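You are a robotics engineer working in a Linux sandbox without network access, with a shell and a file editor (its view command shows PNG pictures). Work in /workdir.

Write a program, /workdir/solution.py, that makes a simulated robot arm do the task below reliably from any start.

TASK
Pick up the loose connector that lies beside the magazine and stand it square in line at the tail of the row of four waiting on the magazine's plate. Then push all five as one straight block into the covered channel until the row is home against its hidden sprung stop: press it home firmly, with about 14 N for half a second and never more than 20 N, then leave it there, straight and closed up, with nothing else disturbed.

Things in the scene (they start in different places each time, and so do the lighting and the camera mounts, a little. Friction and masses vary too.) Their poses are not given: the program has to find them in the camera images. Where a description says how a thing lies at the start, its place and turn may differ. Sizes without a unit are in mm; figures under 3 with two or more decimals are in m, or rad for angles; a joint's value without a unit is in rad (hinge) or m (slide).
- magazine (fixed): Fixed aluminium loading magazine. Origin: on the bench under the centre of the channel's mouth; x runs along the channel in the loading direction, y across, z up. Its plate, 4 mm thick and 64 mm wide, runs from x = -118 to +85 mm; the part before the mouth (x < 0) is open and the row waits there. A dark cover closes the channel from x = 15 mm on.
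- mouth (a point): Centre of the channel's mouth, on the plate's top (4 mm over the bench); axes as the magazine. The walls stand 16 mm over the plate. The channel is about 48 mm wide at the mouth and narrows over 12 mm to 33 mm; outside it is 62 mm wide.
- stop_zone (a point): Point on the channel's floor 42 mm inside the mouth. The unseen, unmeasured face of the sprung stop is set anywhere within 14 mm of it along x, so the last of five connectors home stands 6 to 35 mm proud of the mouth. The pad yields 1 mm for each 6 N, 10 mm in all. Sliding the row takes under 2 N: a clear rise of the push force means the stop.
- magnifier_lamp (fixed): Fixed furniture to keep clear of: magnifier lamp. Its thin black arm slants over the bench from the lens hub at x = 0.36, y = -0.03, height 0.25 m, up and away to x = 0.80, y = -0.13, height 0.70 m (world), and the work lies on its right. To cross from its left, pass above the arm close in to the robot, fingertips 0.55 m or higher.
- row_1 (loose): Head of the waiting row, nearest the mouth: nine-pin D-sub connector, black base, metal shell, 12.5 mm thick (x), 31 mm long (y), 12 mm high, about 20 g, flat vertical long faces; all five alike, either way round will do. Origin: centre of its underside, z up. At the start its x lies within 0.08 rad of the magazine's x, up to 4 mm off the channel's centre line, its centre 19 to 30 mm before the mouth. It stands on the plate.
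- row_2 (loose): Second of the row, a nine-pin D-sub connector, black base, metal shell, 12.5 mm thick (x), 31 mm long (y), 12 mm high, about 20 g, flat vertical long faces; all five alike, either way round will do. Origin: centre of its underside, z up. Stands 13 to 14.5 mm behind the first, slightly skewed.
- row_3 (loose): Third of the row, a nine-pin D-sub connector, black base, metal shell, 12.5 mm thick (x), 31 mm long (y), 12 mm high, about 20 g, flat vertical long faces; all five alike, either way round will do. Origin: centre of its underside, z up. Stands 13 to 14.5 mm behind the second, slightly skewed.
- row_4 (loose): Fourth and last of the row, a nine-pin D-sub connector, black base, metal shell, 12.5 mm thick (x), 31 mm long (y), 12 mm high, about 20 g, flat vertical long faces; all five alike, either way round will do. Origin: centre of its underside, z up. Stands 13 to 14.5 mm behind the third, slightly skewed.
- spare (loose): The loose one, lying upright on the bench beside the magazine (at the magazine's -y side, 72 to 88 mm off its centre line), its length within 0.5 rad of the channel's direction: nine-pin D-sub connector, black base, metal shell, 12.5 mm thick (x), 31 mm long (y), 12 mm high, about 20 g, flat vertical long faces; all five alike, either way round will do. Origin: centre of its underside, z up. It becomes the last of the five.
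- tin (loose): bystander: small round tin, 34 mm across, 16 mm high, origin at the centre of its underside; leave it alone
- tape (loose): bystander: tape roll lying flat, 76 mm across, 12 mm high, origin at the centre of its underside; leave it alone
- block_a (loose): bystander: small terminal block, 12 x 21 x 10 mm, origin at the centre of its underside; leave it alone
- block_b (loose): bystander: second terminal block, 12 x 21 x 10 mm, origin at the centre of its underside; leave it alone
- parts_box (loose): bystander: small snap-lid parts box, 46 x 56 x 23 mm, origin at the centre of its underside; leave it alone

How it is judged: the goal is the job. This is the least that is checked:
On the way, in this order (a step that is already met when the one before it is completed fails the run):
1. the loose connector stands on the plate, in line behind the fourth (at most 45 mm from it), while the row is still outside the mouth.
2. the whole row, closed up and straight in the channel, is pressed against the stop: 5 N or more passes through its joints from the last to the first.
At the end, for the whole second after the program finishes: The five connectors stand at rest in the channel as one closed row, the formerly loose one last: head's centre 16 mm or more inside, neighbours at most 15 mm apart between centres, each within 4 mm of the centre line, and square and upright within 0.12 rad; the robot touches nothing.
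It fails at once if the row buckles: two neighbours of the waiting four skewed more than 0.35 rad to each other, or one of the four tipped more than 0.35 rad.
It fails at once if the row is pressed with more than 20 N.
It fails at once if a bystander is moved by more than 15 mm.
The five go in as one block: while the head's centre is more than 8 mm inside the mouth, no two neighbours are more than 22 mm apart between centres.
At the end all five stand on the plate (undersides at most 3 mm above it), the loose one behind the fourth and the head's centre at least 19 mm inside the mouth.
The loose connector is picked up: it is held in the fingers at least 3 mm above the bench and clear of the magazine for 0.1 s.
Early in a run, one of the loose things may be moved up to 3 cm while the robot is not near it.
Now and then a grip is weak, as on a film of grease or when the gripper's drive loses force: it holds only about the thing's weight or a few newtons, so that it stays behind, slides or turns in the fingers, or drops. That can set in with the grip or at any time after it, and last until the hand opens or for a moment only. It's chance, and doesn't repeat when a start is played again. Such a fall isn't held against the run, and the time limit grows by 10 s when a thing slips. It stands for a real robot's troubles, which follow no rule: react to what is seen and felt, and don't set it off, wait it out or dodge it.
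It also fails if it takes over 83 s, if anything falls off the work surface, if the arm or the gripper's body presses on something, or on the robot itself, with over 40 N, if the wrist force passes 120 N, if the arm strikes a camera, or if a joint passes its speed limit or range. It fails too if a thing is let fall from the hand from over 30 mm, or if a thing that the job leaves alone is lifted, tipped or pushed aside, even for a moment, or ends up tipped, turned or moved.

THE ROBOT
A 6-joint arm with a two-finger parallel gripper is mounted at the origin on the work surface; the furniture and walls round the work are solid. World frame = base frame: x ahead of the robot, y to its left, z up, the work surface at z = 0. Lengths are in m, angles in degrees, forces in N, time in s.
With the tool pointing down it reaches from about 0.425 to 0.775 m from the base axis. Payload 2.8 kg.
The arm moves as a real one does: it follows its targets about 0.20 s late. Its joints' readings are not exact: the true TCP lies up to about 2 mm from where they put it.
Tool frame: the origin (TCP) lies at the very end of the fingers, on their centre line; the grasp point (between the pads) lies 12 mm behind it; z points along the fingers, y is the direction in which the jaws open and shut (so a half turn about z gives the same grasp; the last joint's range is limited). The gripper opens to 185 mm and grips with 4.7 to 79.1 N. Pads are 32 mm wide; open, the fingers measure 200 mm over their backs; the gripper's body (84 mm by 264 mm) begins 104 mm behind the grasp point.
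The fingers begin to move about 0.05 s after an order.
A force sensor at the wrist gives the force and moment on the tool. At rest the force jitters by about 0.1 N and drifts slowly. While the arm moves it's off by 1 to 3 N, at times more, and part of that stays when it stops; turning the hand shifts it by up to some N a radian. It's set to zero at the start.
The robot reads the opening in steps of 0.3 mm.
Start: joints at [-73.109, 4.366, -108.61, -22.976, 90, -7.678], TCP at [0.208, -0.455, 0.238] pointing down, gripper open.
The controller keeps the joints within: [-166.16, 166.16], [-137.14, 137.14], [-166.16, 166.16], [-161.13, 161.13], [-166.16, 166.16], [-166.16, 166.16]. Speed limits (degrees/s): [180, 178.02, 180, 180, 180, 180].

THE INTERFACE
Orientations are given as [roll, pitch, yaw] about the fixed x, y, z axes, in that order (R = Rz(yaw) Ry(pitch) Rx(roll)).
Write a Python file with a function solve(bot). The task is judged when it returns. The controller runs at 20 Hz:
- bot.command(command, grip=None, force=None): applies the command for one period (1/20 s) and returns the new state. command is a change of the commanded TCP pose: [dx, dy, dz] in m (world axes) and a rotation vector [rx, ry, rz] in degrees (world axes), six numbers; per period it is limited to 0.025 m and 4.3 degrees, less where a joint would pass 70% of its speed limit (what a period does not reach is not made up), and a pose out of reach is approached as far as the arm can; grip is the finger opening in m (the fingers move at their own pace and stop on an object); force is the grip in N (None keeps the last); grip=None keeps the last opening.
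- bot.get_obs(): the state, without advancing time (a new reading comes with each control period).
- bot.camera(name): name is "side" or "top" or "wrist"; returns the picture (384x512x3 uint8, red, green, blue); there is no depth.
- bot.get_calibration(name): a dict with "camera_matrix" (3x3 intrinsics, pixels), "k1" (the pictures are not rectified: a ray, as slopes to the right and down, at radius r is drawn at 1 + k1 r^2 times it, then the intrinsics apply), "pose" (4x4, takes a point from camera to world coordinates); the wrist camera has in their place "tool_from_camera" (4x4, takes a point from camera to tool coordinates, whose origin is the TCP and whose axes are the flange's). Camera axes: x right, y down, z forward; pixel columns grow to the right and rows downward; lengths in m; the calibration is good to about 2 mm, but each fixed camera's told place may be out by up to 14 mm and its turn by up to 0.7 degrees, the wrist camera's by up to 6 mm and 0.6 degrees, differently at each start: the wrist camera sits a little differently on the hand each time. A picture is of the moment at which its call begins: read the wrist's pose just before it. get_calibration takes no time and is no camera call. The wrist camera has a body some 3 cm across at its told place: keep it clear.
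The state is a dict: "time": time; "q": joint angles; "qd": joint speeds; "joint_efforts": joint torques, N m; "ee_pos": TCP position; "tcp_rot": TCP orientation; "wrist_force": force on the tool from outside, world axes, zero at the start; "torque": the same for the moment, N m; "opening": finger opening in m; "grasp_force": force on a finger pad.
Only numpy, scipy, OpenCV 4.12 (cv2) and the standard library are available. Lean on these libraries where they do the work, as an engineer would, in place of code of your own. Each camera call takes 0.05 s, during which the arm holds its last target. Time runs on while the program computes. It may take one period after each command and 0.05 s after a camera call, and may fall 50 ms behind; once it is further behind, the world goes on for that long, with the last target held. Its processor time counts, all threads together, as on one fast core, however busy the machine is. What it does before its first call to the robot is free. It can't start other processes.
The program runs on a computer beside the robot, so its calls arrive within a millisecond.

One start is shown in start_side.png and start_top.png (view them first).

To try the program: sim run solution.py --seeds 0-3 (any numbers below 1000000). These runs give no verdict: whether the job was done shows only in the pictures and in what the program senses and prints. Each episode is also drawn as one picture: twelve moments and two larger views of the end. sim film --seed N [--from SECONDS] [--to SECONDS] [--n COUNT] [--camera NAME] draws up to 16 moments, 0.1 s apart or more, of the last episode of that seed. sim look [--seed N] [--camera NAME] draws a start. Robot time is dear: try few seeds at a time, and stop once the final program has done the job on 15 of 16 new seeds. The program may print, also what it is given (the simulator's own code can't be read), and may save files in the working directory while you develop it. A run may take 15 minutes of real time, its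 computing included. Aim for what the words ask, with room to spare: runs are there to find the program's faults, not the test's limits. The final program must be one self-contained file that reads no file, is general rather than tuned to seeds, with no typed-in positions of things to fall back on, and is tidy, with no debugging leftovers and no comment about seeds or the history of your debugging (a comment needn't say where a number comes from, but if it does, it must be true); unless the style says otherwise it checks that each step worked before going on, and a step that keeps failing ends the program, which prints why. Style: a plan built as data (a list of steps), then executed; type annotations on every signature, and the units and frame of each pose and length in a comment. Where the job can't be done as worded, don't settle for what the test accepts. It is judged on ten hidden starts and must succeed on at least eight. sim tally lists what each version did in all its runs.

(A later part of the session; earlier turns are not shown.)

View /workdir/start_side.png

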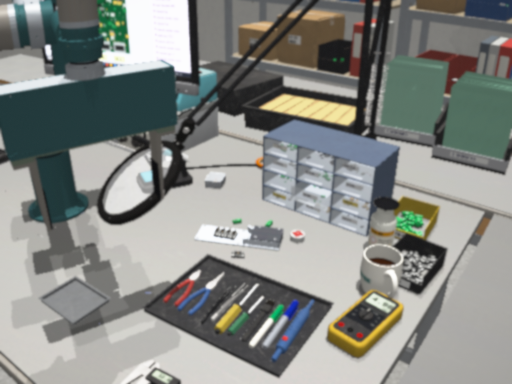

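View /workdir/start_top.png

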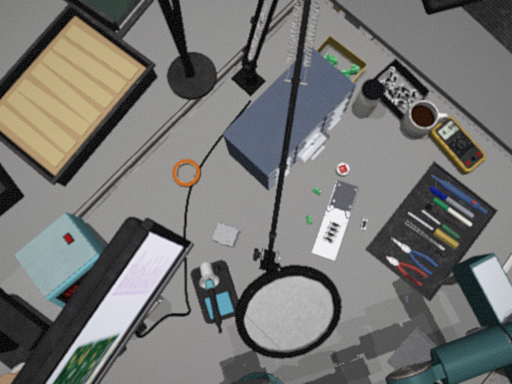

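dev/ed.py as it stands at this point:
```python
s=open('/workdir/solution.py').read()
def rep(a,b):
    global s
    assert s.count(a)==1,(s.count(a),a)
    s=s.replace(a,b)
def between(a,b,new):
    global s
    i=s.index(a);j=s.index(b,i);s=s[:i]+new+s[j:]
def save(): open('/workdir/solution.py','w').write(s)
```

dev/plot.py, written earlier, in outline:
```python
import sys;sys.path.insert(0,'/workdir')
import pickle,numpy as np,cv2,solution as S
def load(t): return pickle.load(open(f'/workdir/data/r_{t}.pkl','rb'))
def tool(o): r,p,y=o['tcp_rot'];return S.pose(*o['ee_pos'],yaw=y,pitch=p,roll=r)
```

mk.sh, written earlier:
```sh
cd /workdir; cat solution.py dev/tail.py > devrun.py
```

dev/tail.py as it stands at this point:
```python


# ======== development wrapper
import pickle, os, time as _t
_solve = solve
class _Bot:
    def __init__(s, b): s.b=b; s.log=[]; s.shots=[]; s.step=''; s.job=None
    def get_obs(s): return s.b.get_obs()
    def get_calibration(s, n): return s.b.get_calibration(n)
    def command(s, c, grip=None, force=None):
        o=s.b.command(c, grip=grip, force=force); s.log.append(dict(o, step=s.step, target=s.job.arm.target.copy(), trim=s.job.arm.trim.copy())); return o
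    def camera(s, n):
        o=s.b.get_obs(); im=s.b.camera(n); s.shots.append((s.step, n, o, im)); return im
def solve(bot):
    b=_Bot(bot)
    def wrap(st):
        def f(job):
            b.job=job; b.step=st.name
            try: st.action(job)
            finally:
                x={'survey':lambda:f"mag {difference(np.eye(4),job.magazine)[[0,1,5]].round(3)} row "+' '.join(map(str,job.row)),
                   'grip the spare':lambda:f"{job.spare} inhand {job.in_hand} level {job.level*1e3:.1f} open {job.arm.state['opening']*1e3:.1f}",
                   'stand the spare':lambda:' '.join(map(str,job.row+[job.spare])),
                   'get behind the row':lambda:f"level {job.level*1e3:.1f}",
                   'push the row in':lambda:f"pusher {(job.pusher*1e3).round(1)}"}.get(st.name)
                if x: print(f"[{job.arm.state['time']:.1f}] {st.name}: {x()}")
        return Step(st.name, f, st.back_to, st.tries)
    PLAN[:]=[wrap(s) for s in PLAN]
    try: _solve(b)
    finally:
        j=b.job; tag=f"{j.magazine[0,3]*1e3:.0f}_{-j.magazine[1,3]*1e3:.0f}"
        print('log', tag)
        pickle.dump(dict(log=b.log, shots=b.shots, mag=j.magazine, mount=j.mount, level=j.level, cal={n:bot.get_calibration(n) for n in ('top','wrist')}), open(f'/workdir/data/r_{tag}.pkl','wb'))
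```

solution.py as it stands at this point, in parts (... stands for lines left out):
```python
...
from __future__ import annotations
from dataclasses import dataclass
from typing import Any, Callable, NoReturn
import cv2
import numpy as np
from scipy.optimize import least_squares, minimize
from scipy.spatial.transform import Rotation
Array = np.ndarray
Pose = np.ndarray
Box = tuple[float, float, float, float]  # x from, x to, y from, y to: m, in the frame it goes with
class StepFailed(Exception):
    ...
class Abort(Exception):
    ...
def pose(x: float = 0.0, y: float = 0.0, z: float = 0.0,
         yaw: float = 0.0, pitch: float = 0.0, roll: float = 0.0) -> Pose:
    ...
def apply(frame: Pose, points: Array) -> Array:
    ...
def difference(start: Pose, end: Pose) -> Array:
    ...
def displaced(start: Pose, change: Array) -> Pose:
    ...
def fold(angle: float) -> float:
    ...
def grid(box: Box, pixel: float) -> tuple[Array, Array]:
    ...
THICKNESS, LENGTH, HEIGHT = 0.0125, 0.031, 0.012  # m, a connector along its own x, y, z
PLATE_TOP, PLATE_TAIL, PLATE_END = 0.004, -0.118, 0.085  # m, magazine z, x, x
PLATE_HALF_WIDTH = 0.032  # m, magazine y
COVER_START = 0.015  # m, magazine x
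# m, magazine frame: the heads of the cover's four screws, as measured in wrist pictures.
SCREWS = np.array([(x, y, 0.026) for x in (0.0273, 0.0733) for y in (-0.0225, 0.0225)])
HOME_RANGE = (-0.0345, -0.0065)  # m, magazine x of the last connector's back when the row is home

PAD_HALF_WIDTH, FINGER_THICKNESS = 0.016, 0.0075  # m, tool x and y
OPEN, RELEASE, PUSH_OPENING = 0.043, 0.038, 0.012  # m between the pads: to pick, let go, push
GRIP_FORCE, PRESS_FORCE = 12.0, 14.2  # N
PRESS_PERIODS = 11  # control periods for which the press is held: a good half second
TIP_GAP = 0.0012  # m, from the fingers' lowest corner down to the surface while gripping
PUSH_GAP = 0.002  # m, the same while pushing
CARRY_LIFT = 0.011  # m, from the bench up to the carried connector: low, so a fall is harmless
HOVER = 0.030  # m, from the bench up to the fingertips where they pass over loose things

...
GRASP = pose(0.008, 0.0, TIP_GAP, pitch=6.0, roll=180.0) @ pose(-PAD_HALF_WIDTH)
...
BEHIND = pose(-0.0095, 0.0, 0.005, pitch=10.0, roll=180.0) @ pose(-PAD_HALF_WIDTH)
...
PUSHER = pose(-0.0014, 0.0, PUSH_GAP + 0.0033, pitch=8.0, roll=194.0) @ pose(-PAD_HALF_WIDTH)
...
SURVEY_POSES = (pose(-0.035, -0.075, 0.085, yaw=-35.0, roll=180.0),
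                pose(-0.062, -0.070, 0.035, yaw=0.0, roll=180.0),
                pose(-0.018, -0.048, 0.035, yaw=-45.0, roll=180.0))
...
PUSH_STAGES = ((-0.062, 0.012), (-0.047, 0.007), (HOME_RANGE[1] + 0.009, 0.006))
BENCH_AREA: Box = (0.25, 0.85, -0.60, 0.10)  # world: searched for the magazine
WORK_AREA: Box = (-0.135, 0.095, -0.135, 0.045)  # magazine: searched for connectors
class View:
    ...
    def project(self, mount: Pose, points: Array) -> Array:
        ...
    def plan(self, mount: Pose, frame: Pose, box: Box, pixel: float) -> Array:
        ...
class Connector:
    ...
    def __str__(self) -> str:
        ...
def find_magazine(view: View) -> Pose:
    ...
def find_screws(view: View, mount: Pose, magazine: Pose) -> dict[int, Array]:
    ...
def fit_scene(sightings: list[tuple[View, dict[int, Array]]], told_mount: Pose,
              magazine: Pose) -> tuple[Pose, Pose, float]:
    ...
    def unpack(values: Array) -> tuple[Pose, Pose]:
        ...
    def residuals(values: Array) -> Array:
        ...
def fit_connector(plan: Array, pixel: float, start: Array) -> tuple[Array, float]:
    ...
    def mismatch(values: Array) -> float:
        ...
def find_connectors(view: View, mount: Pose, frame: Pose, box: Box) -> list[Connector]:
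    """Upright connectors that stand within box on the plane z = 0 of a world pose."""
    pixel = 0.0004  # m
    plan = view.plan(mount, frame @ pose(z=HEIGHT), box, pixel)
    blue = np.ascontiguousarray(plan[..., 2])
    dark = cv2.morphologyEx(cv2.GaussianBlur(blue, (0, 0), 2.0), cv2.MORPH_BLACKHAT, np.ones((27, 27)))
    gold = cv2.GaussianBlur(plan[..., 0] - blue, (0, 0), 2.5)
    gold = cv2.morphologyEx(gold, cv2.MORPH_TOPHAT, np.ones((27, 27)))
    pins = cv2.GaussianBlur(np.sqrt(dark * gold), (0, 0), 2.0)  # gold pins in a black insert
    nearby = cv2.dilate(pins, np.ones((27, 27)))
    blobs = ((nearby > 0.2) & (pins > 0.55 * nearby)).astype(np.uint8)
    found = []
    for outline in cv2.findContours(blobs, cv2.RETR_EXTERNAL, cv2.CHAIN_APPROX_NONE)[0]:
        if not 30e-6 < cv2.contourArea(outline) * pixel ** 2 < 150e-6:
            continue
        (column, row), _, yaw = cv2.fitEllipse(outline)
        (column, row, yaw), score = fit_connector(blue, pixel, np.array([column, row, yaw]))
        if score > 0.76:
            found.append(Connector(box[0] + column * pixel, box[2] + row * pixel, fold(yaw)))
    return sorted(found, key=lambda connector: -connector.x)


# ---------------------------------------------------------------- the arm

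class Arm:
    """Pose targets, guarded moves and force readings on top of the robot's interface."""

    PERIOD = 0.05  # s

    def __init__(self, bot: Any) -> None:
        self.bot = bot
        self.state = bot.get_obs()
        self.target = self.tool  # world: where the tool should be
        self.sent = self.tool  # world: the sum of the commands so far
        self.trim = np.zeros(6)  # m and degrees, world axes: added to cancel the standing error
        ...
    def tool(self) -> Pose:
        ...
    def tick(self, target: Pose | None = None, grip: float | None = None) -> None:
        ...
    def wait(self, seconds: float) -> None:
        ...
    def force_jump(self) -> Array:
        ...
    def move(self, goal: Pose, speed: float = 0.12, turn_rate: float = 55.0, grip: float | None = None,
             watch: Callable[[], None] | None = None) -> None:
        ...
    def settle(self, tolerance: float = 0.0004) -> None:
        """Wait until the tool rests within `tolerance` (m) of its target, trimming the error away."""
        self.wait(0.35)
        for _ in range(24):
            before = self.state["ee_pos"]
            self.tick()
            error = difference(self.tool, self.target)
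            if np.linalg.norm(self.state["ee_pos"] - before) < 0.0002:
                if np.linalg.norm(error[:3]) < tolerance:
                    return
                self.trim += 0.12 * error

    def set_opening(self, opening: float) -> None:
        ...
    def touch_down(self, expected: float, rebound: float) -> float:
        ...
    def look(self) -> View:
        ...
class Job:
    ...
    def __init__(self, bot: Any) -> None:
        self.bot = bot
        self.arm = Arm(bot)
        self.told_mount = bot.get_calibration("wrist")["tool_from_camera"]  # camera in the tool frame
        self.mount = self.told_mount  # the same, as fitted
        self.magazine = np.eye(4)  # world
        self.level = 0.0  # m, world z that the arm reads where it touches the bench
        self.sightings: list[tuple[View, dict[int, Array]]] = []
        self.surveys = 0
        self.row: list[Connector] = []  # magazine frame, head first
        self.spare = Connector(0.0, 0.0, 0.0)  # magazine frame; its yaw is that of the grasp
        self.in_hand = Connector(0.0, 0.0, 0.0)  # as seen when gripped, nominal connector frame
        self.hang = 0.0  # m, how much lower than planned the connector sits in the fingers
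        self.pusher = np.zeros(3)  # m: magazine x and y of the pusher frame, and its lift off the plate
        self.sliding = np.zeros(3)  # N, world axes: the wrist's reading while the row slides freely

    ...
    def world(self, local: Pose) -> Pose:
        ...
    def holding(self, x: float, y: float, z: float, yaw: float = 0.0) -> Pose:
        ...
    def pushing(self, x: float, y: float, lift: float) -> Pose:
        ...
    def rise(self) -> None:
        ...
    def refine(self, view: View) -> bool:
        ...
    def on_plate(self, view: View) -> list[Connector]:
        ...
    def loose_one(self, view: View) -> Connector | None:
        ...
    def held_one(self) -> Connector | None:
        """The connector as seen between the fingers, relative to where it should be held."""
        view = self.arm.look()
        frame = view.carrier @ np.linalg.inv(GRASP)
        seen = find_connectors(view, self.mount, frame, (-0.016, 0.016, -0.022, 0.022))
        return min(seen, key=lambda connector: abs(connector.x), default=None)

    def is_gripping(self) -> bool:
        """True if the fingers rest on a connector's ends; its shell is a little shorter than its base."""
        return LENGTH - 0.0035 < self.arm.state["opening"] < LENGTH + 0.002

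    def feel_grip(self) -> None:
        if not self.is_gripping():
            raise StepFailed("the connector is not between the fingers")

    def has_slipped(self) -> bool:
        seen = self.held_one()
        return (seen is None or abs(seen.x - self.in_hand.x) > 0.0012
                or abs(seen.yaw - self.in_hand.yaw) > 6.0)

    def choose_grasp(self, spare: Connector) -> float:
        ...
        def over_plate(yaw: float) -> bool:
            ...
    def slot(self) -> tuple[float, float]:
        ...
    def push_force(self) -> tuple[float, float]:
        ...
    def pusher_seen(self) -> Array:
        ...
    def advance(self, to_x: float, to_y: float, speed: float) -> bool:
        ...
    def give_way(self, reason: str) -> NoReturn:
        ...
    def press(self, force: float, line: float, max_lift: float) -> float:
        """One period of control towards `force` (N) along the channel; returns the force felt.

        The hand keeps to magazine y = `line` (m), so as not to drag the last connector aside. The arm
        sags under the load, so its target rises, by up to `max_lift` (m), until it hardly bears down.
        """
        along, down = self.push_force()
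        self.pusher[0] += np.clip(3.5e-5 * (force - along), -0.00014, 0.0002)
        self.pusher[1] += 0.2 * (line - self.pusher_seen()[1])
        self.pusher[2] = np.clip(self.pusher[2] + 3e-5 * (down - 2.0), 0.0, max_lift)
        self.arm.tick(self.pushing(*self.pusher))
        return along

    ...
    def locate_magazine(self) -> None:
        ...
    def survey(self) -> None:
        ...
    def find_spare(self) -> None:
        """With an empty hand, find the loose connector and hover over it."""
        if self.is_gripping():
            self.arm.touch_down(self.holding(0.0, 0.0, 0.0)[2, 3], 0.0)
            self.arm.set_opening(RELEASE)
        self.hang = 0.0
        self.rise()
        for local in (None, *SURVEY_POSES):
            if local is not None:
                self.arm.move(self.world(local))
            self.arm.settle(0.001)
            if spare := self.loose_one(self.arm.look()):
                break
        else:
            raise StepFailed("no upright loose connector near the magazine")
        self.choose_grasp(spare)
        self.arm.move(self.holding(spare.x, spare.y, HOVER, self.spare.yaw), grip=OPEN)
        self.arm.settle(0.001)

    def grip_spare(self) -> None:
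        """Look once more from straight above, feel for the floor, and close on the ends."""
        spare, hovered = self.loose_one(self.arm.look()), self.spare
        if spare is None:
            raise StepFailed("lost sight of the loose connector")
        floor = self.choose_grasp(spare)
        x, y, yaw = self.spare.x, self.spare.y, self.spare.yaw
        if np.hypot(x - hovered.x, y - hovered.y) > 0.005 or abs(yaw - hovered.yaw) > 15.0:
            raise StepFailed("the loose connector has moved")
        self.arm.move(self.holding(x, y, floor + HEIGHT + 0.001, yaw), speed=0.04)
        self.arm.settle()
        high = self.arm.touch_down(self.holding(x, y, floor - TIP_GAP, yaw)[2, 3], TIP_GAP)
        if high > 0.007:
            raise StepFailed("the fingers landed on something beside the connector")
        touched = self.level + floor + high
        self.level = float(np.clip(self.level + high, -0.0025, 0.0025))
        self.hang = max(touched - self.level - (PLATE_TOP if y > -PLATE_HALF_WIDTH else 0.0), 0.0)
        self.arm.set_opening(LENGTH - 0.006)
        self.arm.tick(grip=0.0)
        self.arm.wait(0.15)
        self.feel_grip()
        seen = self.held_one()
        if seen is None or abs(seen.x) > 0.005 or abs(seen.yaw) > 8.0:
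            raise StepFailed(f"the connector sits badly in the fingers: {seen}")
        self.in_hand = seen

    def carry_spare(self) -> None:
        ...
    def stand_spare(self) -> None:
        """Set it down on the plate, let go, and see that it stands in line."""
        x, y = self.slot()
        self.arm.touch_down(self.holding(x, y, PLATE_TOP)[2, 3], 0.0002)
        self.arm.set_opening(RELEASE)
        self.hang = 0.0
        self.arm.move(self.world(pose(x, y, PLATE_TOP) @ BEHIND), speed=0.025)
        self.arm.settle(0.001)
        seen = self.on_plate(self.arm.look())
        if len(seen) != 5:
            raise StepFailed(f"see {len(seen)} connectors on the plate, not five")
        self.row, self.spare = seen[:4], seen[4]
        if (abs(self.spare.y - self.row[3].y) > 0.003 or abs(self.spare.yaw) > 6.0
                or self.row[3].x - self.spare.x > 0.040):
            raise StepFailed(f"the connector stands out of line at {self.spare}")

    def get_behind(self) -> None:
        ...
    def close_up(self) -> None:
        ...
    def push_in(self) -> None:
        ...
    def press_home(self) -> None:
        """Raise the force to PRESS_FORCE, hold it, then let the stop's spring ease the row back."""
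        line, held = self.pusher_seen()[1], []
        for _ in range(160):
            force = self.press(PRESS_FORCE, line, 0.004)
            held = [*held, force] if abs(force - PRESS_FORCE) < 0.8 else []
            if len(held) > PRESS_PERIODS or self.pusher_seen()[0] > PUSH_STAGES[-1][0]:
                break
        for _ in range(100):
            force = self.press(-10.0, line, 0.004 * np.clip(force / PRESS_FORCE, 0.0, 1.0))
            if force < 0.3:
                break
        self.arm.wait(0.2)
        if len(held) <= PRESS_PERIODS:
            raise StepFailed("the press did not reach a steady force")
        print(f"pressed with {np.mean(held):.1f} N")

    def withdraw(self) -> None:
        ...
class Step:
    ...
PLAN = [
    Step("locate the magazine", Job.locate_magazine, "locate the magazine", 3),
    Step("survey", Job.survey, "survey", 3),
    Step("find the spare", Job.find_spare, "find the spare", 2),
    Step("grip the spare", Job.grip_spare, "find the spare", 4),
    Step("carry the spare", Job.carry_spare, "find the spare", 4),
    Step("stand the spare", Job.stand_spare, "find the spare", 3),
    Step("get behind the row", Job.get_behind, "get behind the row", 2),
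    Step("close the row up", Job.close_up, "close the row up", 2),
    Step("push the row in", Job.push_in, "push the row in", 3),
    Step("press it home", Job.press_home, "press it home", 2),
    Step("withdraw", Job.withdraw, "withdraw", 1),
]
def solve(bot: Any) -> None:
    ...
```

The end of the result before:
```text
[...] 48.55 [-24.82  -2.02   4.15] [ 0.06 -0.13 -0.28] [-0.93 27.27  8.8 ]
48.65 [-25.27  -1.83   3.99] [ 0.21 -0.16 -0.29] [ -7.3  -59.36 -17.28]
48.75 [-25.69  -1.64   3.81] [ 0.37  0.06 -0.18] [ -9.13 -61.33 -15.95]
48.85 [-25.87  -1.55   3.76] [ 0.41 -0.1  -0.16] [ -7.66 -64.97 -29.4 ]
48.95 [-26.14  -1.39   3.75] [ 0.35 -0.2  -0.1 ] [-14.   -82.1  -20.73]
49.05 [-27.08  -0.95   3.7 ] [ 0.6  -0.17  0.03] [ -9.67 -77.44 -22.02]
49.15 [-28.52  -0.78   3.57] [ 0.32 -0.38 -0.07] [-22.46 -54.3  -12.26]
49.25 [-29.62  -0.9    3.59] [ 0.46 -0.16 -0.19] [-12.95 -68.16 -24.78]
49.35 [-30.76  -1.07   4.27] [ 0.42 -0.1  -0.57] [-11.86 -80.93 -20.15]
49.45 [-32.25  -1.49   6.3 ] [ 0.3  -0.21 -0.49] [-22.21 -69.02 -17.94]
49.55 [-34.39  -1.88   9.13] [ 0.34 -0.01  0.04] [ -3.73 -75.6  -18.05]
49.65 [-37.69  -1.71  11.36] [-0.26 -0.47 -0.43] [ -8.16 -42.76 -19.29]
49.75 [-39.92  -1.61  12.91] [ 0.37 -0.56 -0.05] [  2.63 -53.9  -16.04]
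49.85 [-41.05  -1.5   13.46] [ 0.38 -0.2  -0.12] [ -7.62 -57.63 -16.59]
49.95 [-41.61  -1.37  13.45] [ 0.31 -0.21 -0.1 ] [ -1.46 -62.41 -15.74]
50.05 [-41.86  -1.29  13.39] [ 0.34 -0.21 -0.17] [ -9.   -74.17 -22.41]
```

```bash
cd /workdir/dev; python3 - <<'E'
from ed import *
rep("        self.pusher[1] += 0.2 * (line - self.pusher_seen()[1])\n","        self.pusher[1] = line + 0.8 * (line - self.pusher_seen()[1])\n")
rep("line, held = self.pusher_seen()[1], []","line, held = self.pusher[1], []")
save()
E
sh mk.sh; cd ..; sim run devrun.py --seeds 100-103
```

```text
seed 100: ran (55.0 s, 5.9 s of it while the program computed)
  peaks (forces smoothed over 0.04 s; joint_speed as a share of its limit): {'wrist_N': 14.15, 'joint_speed': 0.45}
  printed:
    [7.5] survey: mag [  0.516  -0.221 -27.838] row (-23.4 mm, -2.3 mm, -1.7 deg) (-37.0 mm, -1.7 mm, -1.8 deg) (-50.1 mm, -1.2 mm, -1.3 deg) (-63.5 mm, -0.0 mm, -2.1 deg)
    [16.1] grip the spare: (36.2 mm, -74.7 mm, -96.6 deg) inhand (0.7 mm, -0.3 mm, 0.0 deg) level 0.1 open 30.3
    [26.4] stand the spare: (-23.1 mm, -2.4 mm, -2.0 deg) (-36.6 mm, -1.8 mm, -1.8 deg) (-49.8 mm, -1.4 mm, -1.2 deg) (-62.8 mm, 0.1 mm, -2.5 deg) (-85.0 mm, 0.2 mm, 0.7 deg)
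    [30.9] get behind the row: level -0.4
    [46.4] push the row in: pusher [-3.3  0.2  0. ]
    pressed with 13.6 N
    row at the end: (10.8 mm, 0.5 mm, 0.3 deg) (-2.0 mm, 1.0 mm, 0.5 deg)
    done: the row is home
    log 516_221
seed 101: ran (49.88 s, 4.03 s of it while the program computed)
  peaks (forces smoothed over 0.04 s; joint_speed as a share of its limit): {'wrist_N': 14.48, 'joint_speed': 0.46}
  printed:
    [7.3] survey: mag [  0.514  -0.257 -17.49 ] row (-19.9 mm, -1.9 mm, 1.2 deg) (-33.7 mm, -3.3 mm, 2.6 deg) (-47.7 mm, -4.1 mm, 1.9 deg) (-61.4 mm, -4.6 mm, 0.7 deg)
    [15.5] grip the spare: (35.5 mm, -74.6 mm, -91.9 deg) inhand (-0.2 mm, -0.4 mm, -0.3 deg) level 0.1 open 30.3
    [25.6] stand the spare: (-19.2 mm, -1.8 mm, 1.1 deg) (-33.0 mm, -3.3 mm, 2.1 deg) (-47.0 mm, -3.9 mm, 1.3 deg) (-61.3 mm, -4.6 mm, 0.2 deg) (-85.4 mm, -4.9 mm, -0.5 deg)
    [30.0] get behind the row: level -0.5
    [41.1] push the row in: pusher [-21.7  -0.1   0. ]
    pressed with 13.8 N
    row at the end: (5.1 mm, 0.3 mm, 0.8 deg) (-7.7 mm, -0.1 mm, 1.1 deg) (-20.3 mm, 0.1 mm, 1.5 deg)
    done: the row is home
    log 514_257
seed 102: ran (55.72 s, 5.77 s of it while the program computed)
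  peaks (forces smoothed over 0.04 s; joint_speed as a share of its limit): {'wrist_N': 14.61, 'joint_speed': 0.46}
  printed:
    [7.2] survey: mag [  0.502  -0.2   -22.921] row (-20.1 mm, -1.9 mm, -1.1 deg) (-33.5 mm, -1.4 mm, 0.5 deg) (-46.2 mm, -2.2 mm, 0.9 deg) (-60.3 mm, -3.1 mm, -0.7 deg)
    [16.5] grip the spare: (30.2 mm, -78.5 mm, -110.3 deg) inhand (0.0 mm, -0.5 mm, -0.2 deg) level 0.1 open 30.3
    [27.1] stand the spare: (-19.4 mm, -1.8 mm, -1.6 deg) (-32.8 mm, -1.4 mm, 0.5 deg) (-45.5 mm, -2.1 mm, 0.8 deg) (-59.1 mm, -3.1 mm, -0.0 deg) (-86.3 mm, -3.1 mm, -0.1 deg)
    [33.0] get behind the row: level -0.4
    [46.5] push the row in: pusher [-12.   -0.3   0. ]
    pressed with 13.6 N
    row at the end: (2.9 mm, -0.2 mm, 0.8 deg) (-9.4 mm, 0.1 mm, 1.5 deg)
    done: the row is home
    log 502_200
seed 103: ran (54.14 s, 4.74 s of it while the program computed)
  peaks (forces smoothed over 0.04 s; joint_speed as a share of its limit): {'wrist_N': 14.48, 'joint_speed': 0.47}
  printed:
    [7.8] survey: mag [  0.504  -0.241 -12.901] row (-22.9 mm, -0.4 mm, 2.7 deg) (-36.9 mm, 0.1 mm, 1.2 deg) (-51.0 mm, -1.0 mm, 1.3 deg) (-65.2 mm, -2.1 mm, 1.9 deg)
    [16.3] grip the spare: (1.0 mm, -81.6 mm, -112.5 deg) inhand (-0.4 mm, -0.0 mm, 0.7 deg) level 0.1 open 30.3
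    [26.7] stand the spare: (-22.4 mm, -0.6 mm, 2.4 deg) (-37.2 mm, -0.2 mm, 0.4 deg) (-50.6 mm, -1.3 mm, 1.3 deg) (-64.8 mm, -2.5 mm, 0.8 deg) (-86.0 mm, -2.3 mm, -1.0 deg)
    [31.0] get behind the row: level -0.5
    [45.5] push the row in: pusher [-6.5 -0.2  0. ]
    pressed with 13.7 N
    row at the end: (7.9 mm, -0.2 mm, 0.2 deg) (-4.8 mm, -0.1 mm, 0.9 deg)
    done: the row is home
    log 504_241
seed 100 drawn, picture: /workdir/pics/film_16_100.png
seed 101 drawn, picture: /workdir/pics/film_16_101.png
seed 102 drawn, picture: /workdir/pics/film_16_102.png
seed 103 drawn, picture: /workdir/pics/film_16_103.png
4 run
```

```bash
cd /workdir/dev; python3 - <<'E'
from ed import *
rep("12.0, 14.2  # N","12.0, 14.4  # N")
save()
E
sh mk.sh; cd ..; cat > dev/inj.py <<'E'
import sys
s=open('/workdir/devrun.py').read()
cond={'lift':'c[2]>0.0015','turn':'c[2]>0.008 and c[0]<-0.03 or (c[2]>0.008 and abs(np.degrees(np.arctan2(P[1,0],P[0,0])))<50)','edge':'c[1]>-0.036','plate':'c[1]>-0.016'}
for k,v in cond.items():
    t=s.replace("        o=s.b.command(c, grip=grip, force=force);","""        cmd=c
        if s.step=='carry the spare' and not hasattr(s,'n'):
            P=np.linalg.inv(s.job.magazine)@s.job.arm.tool@np.linalg.inv(GRASP);c=P[:3,3]
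            if %s: s.n=0; print('INJECT',c.round(3))
        if hasattr(s,'n') and s.n<5: s.n+=1; grip=0.0 if s.n==5 else 0.0325
        c=cmd
        o=s.b.command(c, grip=grip, force=force);"""%v)
    open(f'/workdir/inj_{k}.py','w').write(t)
E
python3 dev/inj.py; sim run inj_lift.py --seeds 104; sim run inj_turn.py --seeds 105;sim run inj_edge.py --seeds 106;sim run inj_plate.py --seeds 107
```

```text
seed 104: ran (71.8 s, 5.35 s of it while the program computed)
  peaks (forces smoothed over 0.04 s; joint_speed as a share of its limit): {'wrist_N': 14.73, 'joint_speed': 0.45}
  printed:
    [6.9] survey: mag [  0.549  -0.279 -26.266] row (-23.8 mm, 2.9 mm, 0.4 deg) (-37.4 mm, 3.5 mm, 0.7 deg) (-51.1 mm, 3.0 mm, 0.6 deg) (-65.2 mm, 2.4 mm, -1.0 deg)
    [15.0] grip the spare: (42.6 mm, -79.7 mm, -93.2 deg) inhand (0.4 mm, -0.1 mm, 0.2 deg) level 0.1 open 30.3
    INJECT [ 0.042 -0.08   0.002]
    15.9 s, carry the spare: the connector slipped in the fingers
    [25.9] grip the spare: (41.4 mm, -79.3 mm, -93.1 deg) inhand (0.5 mm, -0.1 mm, -0.0 deg) level 0.1 open 30.6
    26.7 s, carry the spare: the connector slipped in the fingers
    [36.5] grip the spare: (40.4 mm, -79.1 mm, -93.5 deg) inhand (0.3 mm, -0.1 mm, -0.0 deg) level 0.1 open 30.3
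    [46.5] stand the spare: (-23.4 mm, 2.9 mm, -0.0 deg) (-36.9 mm, 3.4 mm, 0.0 deg) (-50.4 mm, 3.0 mm, 0.2 deg) (-64.7 mm, 2.2 mm, -0.9 deg) (-85.3 mm, 2.5 mm, 0.0 deg)
    [50.8] get behind the row: level -0.4
    [63.0] push the row in: pusher [-20.2  -0.3   0. ]
    pressed with 13.9 N
    row at the end: (7.0 mm, 0.2 mm, 0.8 deg) (-5.6 mm, -0.4 mm, 0.8 deg) (-18.3 mm, 0.2 mm, 1.0 deg)
    done: the row is home
    log 549_279
seed 104 drawn, picture: /workdir/pics/film_17_104.png
1 run
seed 105: ran (61.52 s, 4.82 s of it while the program computed)
  peaks (forces smoothed over 0.04 s; joint_speed as a share of its limit): {'wrist_N': 14.75, 'joint_speed': 0.46}
  printed:
    [7.5] survey: mag [  0.582  -0.25  -18.74 ] row (-24.0 mm, -1.4 mm, 2.2 deg) (-38.5 mm, -2.5 mm, 2.5 deg) (-52.1 mm, -3.0 mm, 3.2 deg) (-65.5 mm, -3.6 mm, 2.6 deg)
    [15.5] grip the spare: (8.6 mm, -83.7 mm, -96.9 deg) inhand (1.1 mm, -0.6 mm, 0.0 deg) level 0.1 open 30.3
    INJECT [ 0.009 -0.081  0.011]
    18.2 s, carry the spare: the connector is not between the fingers
    [26.2] grip the spare: (11.1 mm, -78.3 mm, -39.0 deg) inhand (0.8 mm, -0.6 mm, 0.9 deg) level -0.0 open 30.6
    [35.7] stand the spare: (-22.6 mm, -1.3 mm, 1.9 deg) (-36.9 mm, -2.2 mm, 1.9 deg) (-51.1 mm, -2.6 mm, 3.3 deg) (-64.3 mm, -3.2 mm, 2.8 deg) (-84.7 mm, -3.9 mm, 0.9 deg)
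    [40.2] get behind the row: level -0.4
    [52.6] push the row in: pusher [-18.1  -0.3   0. ]
    pressed with 14.0 N
    row at the end: (8.4 mm, 0.5 mm, 0.6 deg) (-4.3 mm, 0.5 mm, 0.8 deg) (-17.0 mm, -0.2 mm, 1.6 deg)
    done: the row is home
    log 582_250
seed 105 drawn, picture: /workdir/pics/film_18_105.png
1 run
seed 106: ran (63.45 s, 4.5 s of it while the program computed)
  peaks (forces smoothed over 0.04 s; joint_speed as a share of its limit): {'wrist_N': 14.51, 'joint_speed': 0.46}
  printed:
    [7.2] survey: mag [  0.561  -0.277 -20.222] row (-27.6 mm, -2.8 mm, -3.5 deg) (-40.8 mm, -2.8 mm, -5.4 deg) (-54.3 mm, -1.6 mm, -4.5 deg) (-68.6 mm, -0.9 mm, -6.8 deg)
    [15.0] grip the spare: (-6.4 mm, -87.7 mm, -95.7 deg) inhand (0.4 mm, 0.1 mm, 0.7 deg) level 0.1 open 30.6
    INJECT [-0.087 -0.036  0.011]
    21.1 s, carry the spare: the connector is not between the fingers
    [23.1] grip the spare: (-87.3 mm, -3.8 mm, -0.5 deg) inhand (0.4 mm, 0.1 mm, 0.7 deg) level 0.1 open 43.1
    23.1 s, grip the spare: the loose connector has moved
    [30.5] grip the spare: (-87.3 mm, -3.7 mm, -0.7 deg) inhand (1.0 mm, 0.2 mm, -0.1 deg) level 0.0 open 30.3
    [36.3] stand the spare: (-27.1 mm, -3.6 mm, -4.0 deg) (-40.3 mm, -3.3 mm, -5.6 deg) (-53.7 mm, -2.2 mm, -4.8 deg) (-68.4 mm, -1.5 mm, -6.4 deg) (-85.6 mm, -0.7 mm, -0.3 deg)
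    [41.0] get behind the row: level -0.5
    [55.1] push the row in: pusher [-3.9  0.6  0. ]
    pressed with 13.9 N
    row at the end: (10.1 mm, 0.2 mm, 1.0 deg) (-2.4 mm, 1.0 mm, 0.5 deg)
    done: the row is home
    log 561_277
seed 106 drawn, picture: /workdir/pics/film_19_106.png
1 run
seed 107: ran (27.83 s, 2.53 s of it while the program computed)
  peaks (forces smoothed over 0.04 s; joint_speed as a share of its limit): {'wrist_N': 49.01, 'joint_speed': 0.46}
  printed:
    [6.9] survey: mag [  0.553  -0.29  -14.845] row (-29.1 mm, 2.8 mm, -2.2 deg) (-43.7 mm, 2.6 mm, -0.6 deg) (-57.8 mm, 2.5 mm, 0.7 deg) (-71.7 mm, 3.1 mm, 0.1 deg)
    [15.7] grip the spare: (29.4 mm, -73.3 mm, -111.5 deg) inhand (0.9 mm, -0.2 mm, 0.0 deg) level 0.0 open 30.3
    INJECT [-0.09  -0.016  0.011]
    [26.5] stand the spare: (-29.1 mm, 2.8 mm, -2.2 deg) (-43.7 mm, 2.6 mm, -0.6 deg) (-57.8 mm, 2.5 mm, 0.7 deg) (-71.7 mm, 3.1 mm, 0.1 deg) (29.4 mm, -73.3 mm, -111.5 deg)
    26.5 s, stand the spare: the hand ran into something
    stopped: could not stand the spare
    log 553_290
seed 107 drawn, picture: /workdir/pics/film_20_107.png
1 run
```

```bash
cd /workdir/dev; python3 - <<'E'
from plot import *
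np.set_printoptions(precision=2,suppress=True,linewidth=170)
d=load('553_290');Rm=d['mag'][:3,:3]
for l in d['log'][-125::2]:
    P=np.linalg.inv(d['mag'])@tool(l)@np.linalg.inv(S.GRASP);Q=np.linalg.inv(d['mag'])@l['target']@np.linalg.inv(S.GRASP)
    print(round(l['time'],2),l['step'][:5],P[:3,3]*1e3,Q[:3,3]*1e3,l['wrist_force']@Rm,round(l['opening']*1e3,1),round(l['grasp_force'],1))
for tag in('549_279','561_277','532_246','516_221','477_196','504_241'):
  d=load(tag)
  for st,n,o,im in d['shots']:
    if 0.027<o['opening']<.032:
        v=S.View(im,d['cal']['wrist'],tool(o));print(tag,round(o['time'],1),st,round(o['opening']*1e3,1),round(o['grasp_force'],1),round(o['ee_pos'][2]*1e3,1),*S.find_connectors(v,d['mount'],v.carrier@np.linalg.inv(S.GRASP),(-.016,.016,-.022,.022)))
E
python3 plot.py 549_279; cd ..; sim film --seed 107 --from 20 --to 27.5 --n 12 --camera wrist
```

View /workdir/m.png

```text
20.28 carry [-40.22 -60.64  11.03] [-57.82 -58.75  11.03] [ 0.26  1.76 -0.1 ] 30.3 12.0
20.38 carry [-49.03 -58.27  11.04] [-66.01 -56.5   11.03] [ 0.77  1.65 -0.37] 30.3 12.0
20.48 carry [-57.61 -55.96  11.04] [-73.34 -54.49  11.03] [ 0.14  1.85 -0.95] 30.3 12.0
20.58 carry [-65.62 -53.75  11.04] [-79.55 -52.78  11.03] [ 0.48  1.91 -0.62] 30.3 12.0
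20.68 carry [-72.78 -51.97  11.04] [-84.41 -51.45  11.03] [ 0.23  1.73 -0.64] 30.3 12.0
20.78 carry [-78.96 -50.96  10.98] [-87.76 -50.53  11.03] [ 0.17  1.8  -0.45] 30.3 12.0
20.88 carry [-83.81 -50.34  10.89] [-89.46 -50.06  11.03] [-0.14  2.19 -0.04] 30.3 12.0
20.98 carry [-87.03 -49.93  10.86] [-89.68 -50.    11.03] [ 0.3   2.05 -0.38] 30.3 12.0
21.08 carry [-88.67 -49.77  10.85] [-89.68 -50.    11.03] [ 0.59  1.88 -0.34] 30.3 12.0
21.18 carry [-89.24 -49.77  10.86] [-89.68 -50.    11.03] [ 0.51  1.79 -0.36] 30.3 12.0
21.33 carry [-89.5  -49.74  10.85] [-89.68 -49.77  11.03] [ 0.59  1.65 -0.34] 30.3 12.0
21.43 carry [-89.62 -49.68  10.83] [-89.68 -47.98  11.03] [ 0.57  1.85 -0.31] 30.3 12.0
21.53 carry [-89.89 -49.56  10.88] [-89.68 -44.51  11.03] [ 0.63  1.71 -0.22] 30.3 12.0
21.63 carry [-90.42 -48.76  10.87] [-89.68 -39.6   11.03] [ 0.36  1.31 -0.25] 30.3 12.0
21.73 carry [-90.48 -45.18  10.86] [-89.68 -33.6   11.03] [ 0.36  1.34 -0.83] 30.3 12.0
21.83 carry [-90.33 -39.77  10.88] [-89.68 -26.89  11.03] [ 0.53  1.86 -0.52] 30.3 12.0
21.93 carry [-90.18 -33.42  10.92] [-89.68 -19.96  11.03] [ 0.38  1.95 -0.79] 30.3 12.0
22.03 carry [-89.91 -26.16  10.88] [-89.68 -13.26  11.03] [ 0.12  1.96 -0.42] 30.3 12.0
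22.13 carry [-89.77 -19.1   10.88] [-89.68  -7.25  11.03] [ 0.69  1.76 -0.23] 30.3 12.0
22.23 carry [-89.69 -12.53  10.89] [-89.68  -2.34  11.03] [ 0.56  2.01 -0.1 ] 30.3 12.0
22.33 carry [-89.65  -6.79  10.89] [-89.68   1.12  11.03] [ 0.68  1.42 -0.27] 32.1 0.0
22.43 carry [-89.65  -2.23  10.89] [-89.68   2.92  11.03] [0.51 2.18 0.  ] 32.4 0.0
22.53 carry [-89.67   0.91  10.87] [-89.68   3.15  11.03] [ 1.04  2.1  -0.43] 27.8 12.0
22.63 carry [-89.69   2.48  10.86] [-89.68   3.15  11.03] [ 0.52  1.83 -0.3 ] 27.8 12.0
22.73 carry [-89.54   2.91  11.02] [-89.68   3.15  11.03] [0.53 1.65 0.66] 27.8 11.8
22.83 carry [-87.2    2.64  13.24] [-89.68   3.15  11.03] [ 2.67  2.16 16.94] 13.7 8.4
22.93 carry [-86.84   2.81  13.82] [-89.68   3.15  11.03] [ 2.15  2.11 16.23] 1.6 8.3
23.03 carry [-86.83   2.78  13.85] [-89.68   3.15  11.03] [ 2.22  1.56 16.72] 0.6 8.5
23.13 carry [-86.82   2.77  13.87] [-89.68   3.15  11.03] [ 2.21  1.81 16.69] 0.6 8.5
23.23 carry [-86.83   2.77  13.86] [-89.68   3.15  11.03] [ 2.23  1.76 16.68] 0.6 8.5
23.33 carry [-86.84   2.79  13.84] [-89.68   3.15  11.03] [ 2.16  1.83 16.74] 0.6 8.5
23.43 carry [-86.88   2.81  13.82] [-89.68   3.15  11.03] [ 3.26  1.49 19.45] 0.6 10.0
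23.53 carry [-87.04   2.81  13.75] [-89.68   3.15  11.03] [ 3.93  1.73 24.36] 0.6 12.5
23.63 carry [-87.18   2.8   13.72] [-89.68   3.15  11.03] [ 4.27  1.56 28.55] 0.6 14.6
23.73 carry [-87.2    2.8   13.71] [-89.68   3.15  11.03] [ 4.51  1.75 29.63] 0.6 15.1
23.83 carry [-87.25   2.78  13.68] [-89.68   3.15  11.03] [ 4.75  1.97 31.1 ] 0.6 15.9
23.93 carry [-87.33   2.66  13.66] [-89.68   3.15  11.03] [ 4.84  1.97 33.05] 0.6 16.8
24.03 carry [-87.41   2.6   13.62] [-89.68   3.15  11.03] [ 5.17  1.94 34.6 ] 0.9 17.6
24.13 stand [-87.44   2.56  13.62] [-89.68   3.15  10.03] [ 5.15  1.97 35.62] 0.9 18.1
24.23 stand [-87.43   2.49  13.55] [-89.68   3.15   9.03] [ 4.9   1.87 41.67] 1.2 21.0
24.33 stand [-87.29   2.24  13.5 ] [-89.68   3.15  13.7 ] [ 3.73  1.88 42.23] 1.9 21.2
24.43 stand [-87.46   2.3   13.51] [-89.68   3.15  13.7 ] [ 6.11  1.53 40.4 ] 1.9 20.5
24.53 stand [-88.18   2.58  13.57] [-89.68   3.15  13.7 ] [ 5.58  1.4  37.31] 3.1 19.0
24.63 stand [-88.5    2.72  13.61] [-89.68   3.15  13.7 ] [ 6.62  1.51 35.45] 3.4 18.4
24.73 stand [-88.97   1.94  13.56] [-89.68   3.15  13.7 ] [ 6.22 -4.05 33.01] 5.9 16.5
24.83 stand [-89.41   1.26  13.49] [-89.68   3.15  13.7 ] [ 2.92 -6.08 36.01] 9.7 18.0
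24.93 stand [-89.47   1.14  13.49] [-89.68   3.15  13.7 ] [ 2.19 -6.73 36.81] 13.4 18.4
25.03 stand [-89.46   1.15  13.5 ] [-89.68   3.15  13.7 ] [ 2.06 -6.91 37.25] 17.5 18.5
25.13 stand [-89.46   1.14  13.51] [-89.68   3.15  13.7 ] [ 2.15 -7.   37.7 ] 21.2 18.7
25.23 stand [-89.51   1.19  13.52] [-89.68   3.15  13.7 ] [ 1.91 -7.5  36.26] 25.3 17.9
25.33 stand [-89.52   1.21  13.55] [-89.68   3.15  13.7 ] [ 2.21 -6.5  36.41] 29.0 18.1
25.43 stand [-89.51   1.21  13.53] [-89.68   3.15  13.7 ] [ 1.62 -7.11 36.91] 33.1 18.1
25.53 stand [-89.53   1.22  13.52] [-89.68   3.15  13.7 ] [ 2.18 -6.06 37.06] 36.8 18.3
25.63 stand [-89.5    1.25  13.54] [-89.68   3.15  13.7 ] [ 1.84 -5.09 37.09] 37.8 18.5
25.73 stand [-89.53   1.24  13.51] [-89.87   3.15  13.64] [ 1.95 -5.91 37.02] 37.8 18.3
25.83 stand [-89.54   1.25  13.54] [-91.35   3.15  13.19] [ 3.31 -6.78 38.03] 37.8 18.9
25.93 stand [-89.93   1.47  13.5 ] [-94.06   3.15  12.37] [ 4.67 -4.53 38.15] 38.1 19.2
26.03 stand [-90.72   1.84  13.39] [-97.54   3.15  11.32] [ 7.28 -3.3  39.6 ] 38.1 20.2
26.13 stand [-92.14   2.13  13.29] [-101.17    3.15   10.22] [ 9.88 -1.43 42.41] 38.1 21.7
26.23 stand [-93.95   2.1   13.2 ] [-104.33    3.15    9.26] [11.24  0.7  47.04] 38.1 23.6
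26.33 stand [-95.35   1.99  13.18] [-93.01   2.14  13.24] [ 9.16  0.86 43.67] 38.1 22.2
26.43 stand [-95.13   1.99  13.26] [-91.34   2.03  13.34] [ 0.78  4.67 38.24] 38.1 19.2
26.53 stand [-94.25   1.95  13.38] [-90.27   1.64  13.44] [-7.61  6.45 36.85] 38.1 18.0
549_279 15.0 grip the spare 30.3 12.0 3.0 (0.4 mm, -0.1 mm, 0.2 deg)
549_279 25.9 grip the spare 30.6 1.9 2.9 (0.5 mm, -0.1 mm, -0.0 deg)
549_279 36.5 grip the spare 30.3 12.0 2.9 (0.3 mm, -0.1 mm, -0.0 deg)
549_279 37.3 carry the spare 30.3 12.0 12.5 (0.3 mm, -0.1 mm, 0.1 deg)
549_279 41.3 carry the spare 30.3 12.0 13.7 (0.3 mm, -0.1 mm, 0.0 deg)
561_277 15.0 grip the spare 30.6 7.8 3.0 (0.4 mm, 0.1 mm, 0.7 deg)
561_277 15.8 carry the spare 30.6 7.8 13.0 (0.3 mm, 0.1 mm, 0.2 deg)
561_277 19.9 carry the spare 30.6 7.8 13.8 (0.3 mm, 0.2 mm, 1.8 deg)
561_277 21.8 find the spare 27.5 12.0 29.4
561_277 30.5 grip the spare 30.3 12.0 7.0 (1.0 mm, 0.2 mm, -0.1 deg)
561_277 31.2 carry the spare 30.3 12.0 13.2 (1.0 mm, 0.2 mm, -0.3 deg)
561_277 31.9 carry the spare 30.3 12.0 14.0 (1.0 mm, 0.2 mm, 0.1 deg)
532_246 15.9 grip the spare 30.6 11.3 2.6 (-0.1 mm, -0.5 mm, 0.4 deg)
532_246 16.7 carry the spare 30.6 11.3 13.3 (-0.2 mm, -0.5 mm, 0.2 deg)
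532_246 20.2 carry the spare 30.6 11.3 13.8 (-0.1 mm, -0.5 mm, 0.5 deg)
516_221 16.1 grip the spare 30.3 12.0 3.1 (0.7 mm, -0.3 mm, 0.0 deg)
516_221 16.9 carry the spare 30.3 12.0 12.8 (0.9 mm, -0.3 mm, -0.2 deg)
516_221 21.1 carry the spare 30.3 12.0 13.9 (0.8 mm, -0.1 mm, 0.7 deg)
477_196 16.9 grip the spare 30.3 12.0 3.0 (0.3 mm, -0.2 mm, -0.1 deg)
477_196 17.8 carry the spare 30.3 12.0 13.2 (0.3 mm, -0.1 mm, 0.0 deg)
477_196 22.0 carry the spare 30.3 12.0 13.9 (-0.0 mm, -0.1 mm, -0.5 deg)
504_241 16.3 grip the spare 30.3 12.0 3.1 (-0.4 mm, -0.0 mm, 0.7 deg)
504_241 17.1 carry the spare 30.3 12.0 12.9 (-0.4 mm, -0.0 mm, 0.7 deg)
504_241 21.6 carry the spare 30.3 12.0 13.9 (-0.5 mm, -0.1 mm, 0.1 deg)
picture: /workdir/pics/part_0_107.png
```

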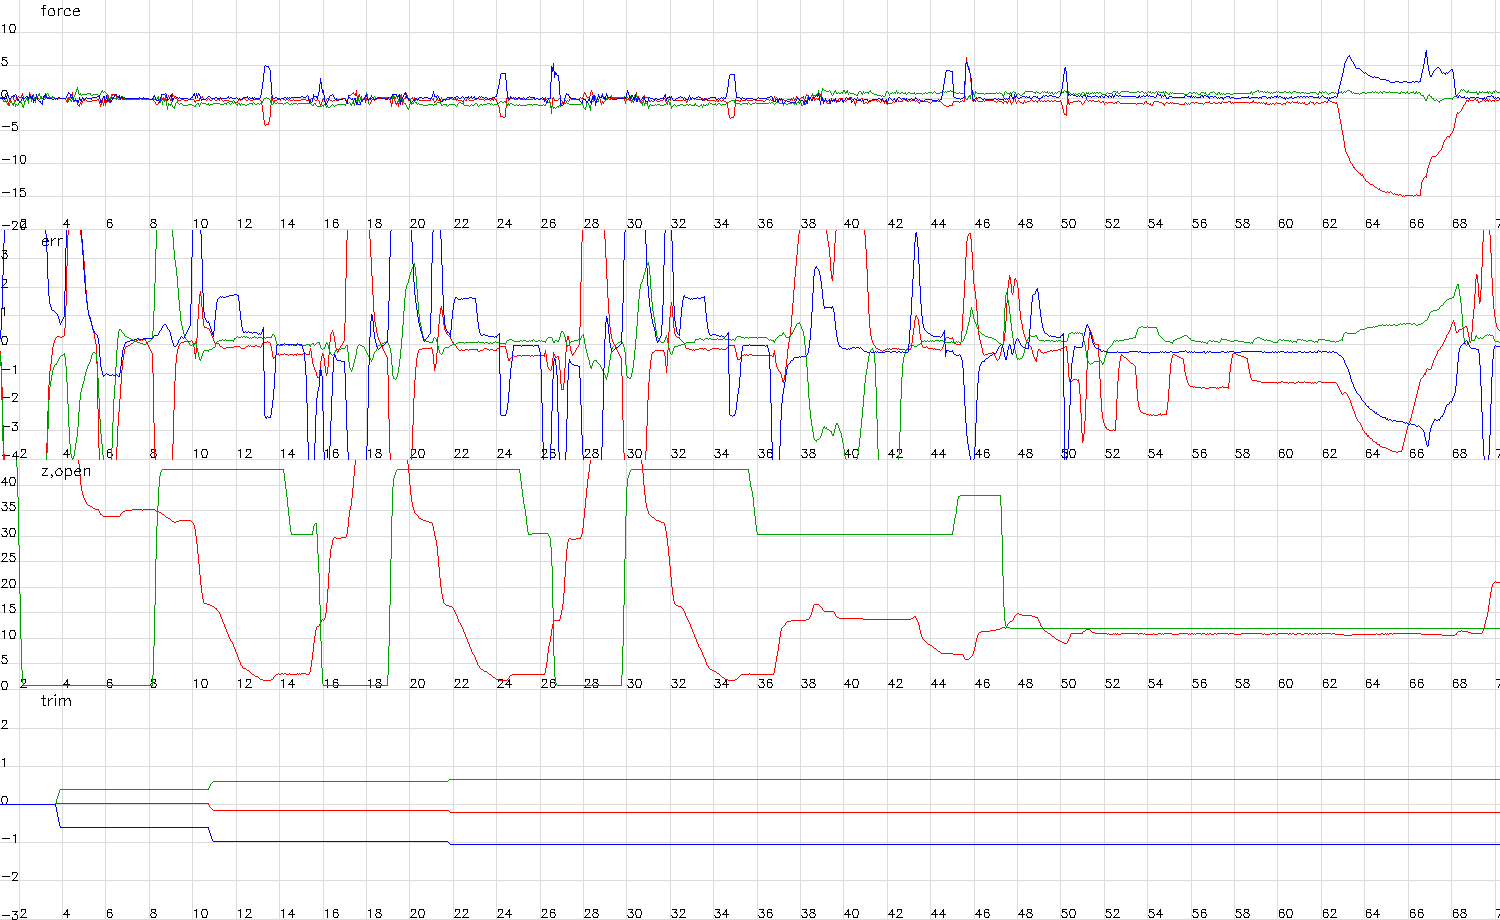

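```bash
cd /workdir/dev; python3 - <<'E'
from ed import *
rep("                self.trim += 0.12 * error\n","                self.trim = np.clip(self.trim + 0.12 * error, -self.MAX_TRIM, self.MAX_TRIM)\n")
rep("    PERIOD = 0.05  # s\n","    PERIOD = 0.05  # s\n    MAX_TRIM = np.r_[[0.0015] * 3, [0.4] * 3]  # m and degrees\n")
between("    def is_gripping(","    def feel_grip","""    def is_gripping(self) -> bool:
        return self.gripped is not None and abs(self.arm.state["opening"] - self.gripped) < SQUEEZE / 2

    def let_go(self) -> None:
        \"\"\"Open the fingers round the connector.\"\"\"
        self.arm.set_opening(RELEASE)
        self.gripped, self.hang = None, 0.0

""")
rep("        self.hang = 0.0  # m, how","        self.gripped: float | None = None  # m, opening at which the fingers met the connector\n        self.hang = 0.0  # m, how")
rep("TIP_GAP = ","SQUEEZE = 0.0018  # m the fingers may close past contact: too little to catch a dropped connector\nTIP_GAP = ")
rep("""            self.arm.set_opening(RELEASE)
        self.hang = 0.0
        self.rise()""","""        if self.gripped is not None:
            self.let_go()
        self.rise()""")
rep("""        self.arm.set_opening(RELEASE)
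        self.hang = 0.0
        self.arm.move(""","""        self.let_go()
        self.arm.move(""")
rep("""        self.arm.set_opening(LENGTH - 0.006)
        self.arm.tick(grip=0.0)
        self.arm.wait(0.15)
        self.feel_grip()
""","""        self.arm.set_opening(LENGTH - 0.005)
        self.gripped = self.arm.state["opening"]
        self.arm.tick(grip=self.gripped - SQUEEZE)
        self.arm.wait(0.15)
        self.feel_grip()
        if abs(self.gripped - LENGTH) > 0.003 or self.arm.state["grasp_force"] < GRIP_FORCE / 3:
            raise StepFailed("no firm grip on the connector's ends")
""")
rep('raise StepFailed("the connector is not between the fingers")','raise StepFailed("the connector is no longer held")')
rep("""        for _ in range(160):""","""        for _ in range(160):""")
save()
s=open('tail.py').read()
s=s.replace("""open {job.arm.state['opening']*1e3:.1f}\"""","""open {job.arm.state['opening']*1e3:.1f} F {job.arm.state['grasp_force']:.1f} hang {job.hang*1e3:.1f}\"""")
open('tail.py','w').write(s)
s=open('inj.py').read()
s=s.replace("grip=0.0 if s.n==5 else 0.0325","grip=(s.job.gripped or .04)-SQUEEZE if s.n==5 else 0.0312").replace("'edge':'c[1]>-0.036'","'edge':'c[1]>-0.0495'")
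s=s.replace("        if hasattr(s,'n') and s.n<5:","        if hasattr(s,'n') and s.n<5 and s.step=='carry the spare':")
open('inj.py','w').write(s)
E
sh mk.sh; cd ..; python3 dev/inj.py; sim run inj_edge.py --seeds 108;sim run inj_plate.py --seeds 107
```

```text
seed 108: ran (65.84 s, 5.54 s of it while the program computed)
  peaks (forces smoothed over 0.04 s; joint_speed as a share of its limit): {'wrist_N': 14.41, 'joint_speed': 0.46}
  printed:
    [6.9] survey: mag [  0.501  -0.225 -22.166] row (-26.1 mm, 1.0 mm, 1.0 deg) (-40.0 mm, 0.1 mm, -0.4 deg) (-54.0 mm, -0.2 mm, 0.8 deg) (-67.5 mm, -0.3 mm, 1.8 deg)
    [14.8] grip the spare: (9.5 mm, -75.3 mm, -69.8 deg) inhand (1.0 mm, -0.2 mm, -0.4 deg) level 0.1 open 30.3 F 12.0 hang 0.0
    INJECT [-0.085 -0.049  0.011]
    19.2 s, carry the spare: the connector slipped in the fingers
    [27.1] grip the spare: (-82.7 mm, -47.5 mm, 1.6 deg) inhand (2.3 mm, -0.1 mm, -0.3 deg) level 0.1 open 29.6 F 12.0 hang 4.0
    27.2 s, carry the spare: the connector is no longer held
    [34.9] grip the spare: (-82.4 mm, -47.4 mm, 1.7 deg) inhand (2.0 mm, -0.1 mm, -1.0 deg) level 0.0 open 30.0 F 12.0 hang 4.0
    [41.4] stand the spare: (-25.7 mm, 1.0 mm, 0.3 deg) (-39.3 mm, 0.1 mm, -0.7 deg) (-53.7 mm, -0.2 mm, 0.8 deg) (-67.8 mm, -0.2 mm, 1.9 deg) (-85.5 mm, -0.3 mm, -0.3 deg)
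    [45.6] get behind the row: level -0.4
    [57.2] push the row in: pusher [-23.4   0.1   0. ]
    pressed with 13.8 N
    row at the end: (3.2 mm, 0.1 mm, 0.3 deg) (-9.3 mm, 0.1 mm, 0.5 deg) (-22.4 mm, 0.1 mm, 0.6 deg)
    done: the row is home
    log 501_225
seed 108 drawn, picture: /workdir/pics/film_21_108.png
1 run
seed 107: ran (64.26 s, 5.91 s of it while the program computed)
  peaks (forces smoothed over 0.04 s; joint_speed as a share of its limit): {'wrist_N': 14.63, 'joint_speed': 0.46}
  printed:
    [7.1] survey: mag [  0.553  -0.29  -14.808] row (-29.1 mm, 2.8 mm, -2.2 deg) (-43.6 mm, 2.6 mm, -0.9 deg) (-57.6 mm, 2.5 mm, 0.8 deg) (-71.6 mm, 3.3 mm, -0.7 deg)
    [16.2] grip the spare: (29.3 mm, -73.3 mm, -111.7 deg) inhand (0.9 mm, -0.2 mm, -0.1 deg) level 0.1 open 30.3 F 12.0 hang 0.0
    INJECT [-0.09  -0.016  0.011]
    22.9 s, carry the spare: the connector is no longer held
    [30.9] grip the spare: (-88.7 mm, -1.8 mm, 1.1 deg) inhand (-0.2 mm, -0.3 mm, -0.2 deg) level 0.1 open 30.3 F 12.0 hang 0.0
    [37.9] stand the spare: (-28.4 mm, 2.9 mm, -2.7 deg) (-42.9 mm, 2.7 mm, -1.2 deg) (-56.7 mm, 2.6 mm, 0.0 deg) (-70.8 mm, 3.4 mm, -0.2 deg) (-88.6 mm, 2.6 mm, -0.6 deg)
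    [42.3] get behind the row: level -0.5
    [55.0] push the row in: pusher [-16.5  -0.4   0. ]
    pressed with 13.8 N
    row at the end: (10.5 mm, 0.2 mm, 0.4 deg) (-1.9 mm, 1.0 mm, 0.9 deg) (-14.8 mm, -0.2 mm, 0.7 deg)
    done: the row is home
    log 553_290
seed 107 drawn, picture: /workdir/pics/film_22_107.png
1 run
```

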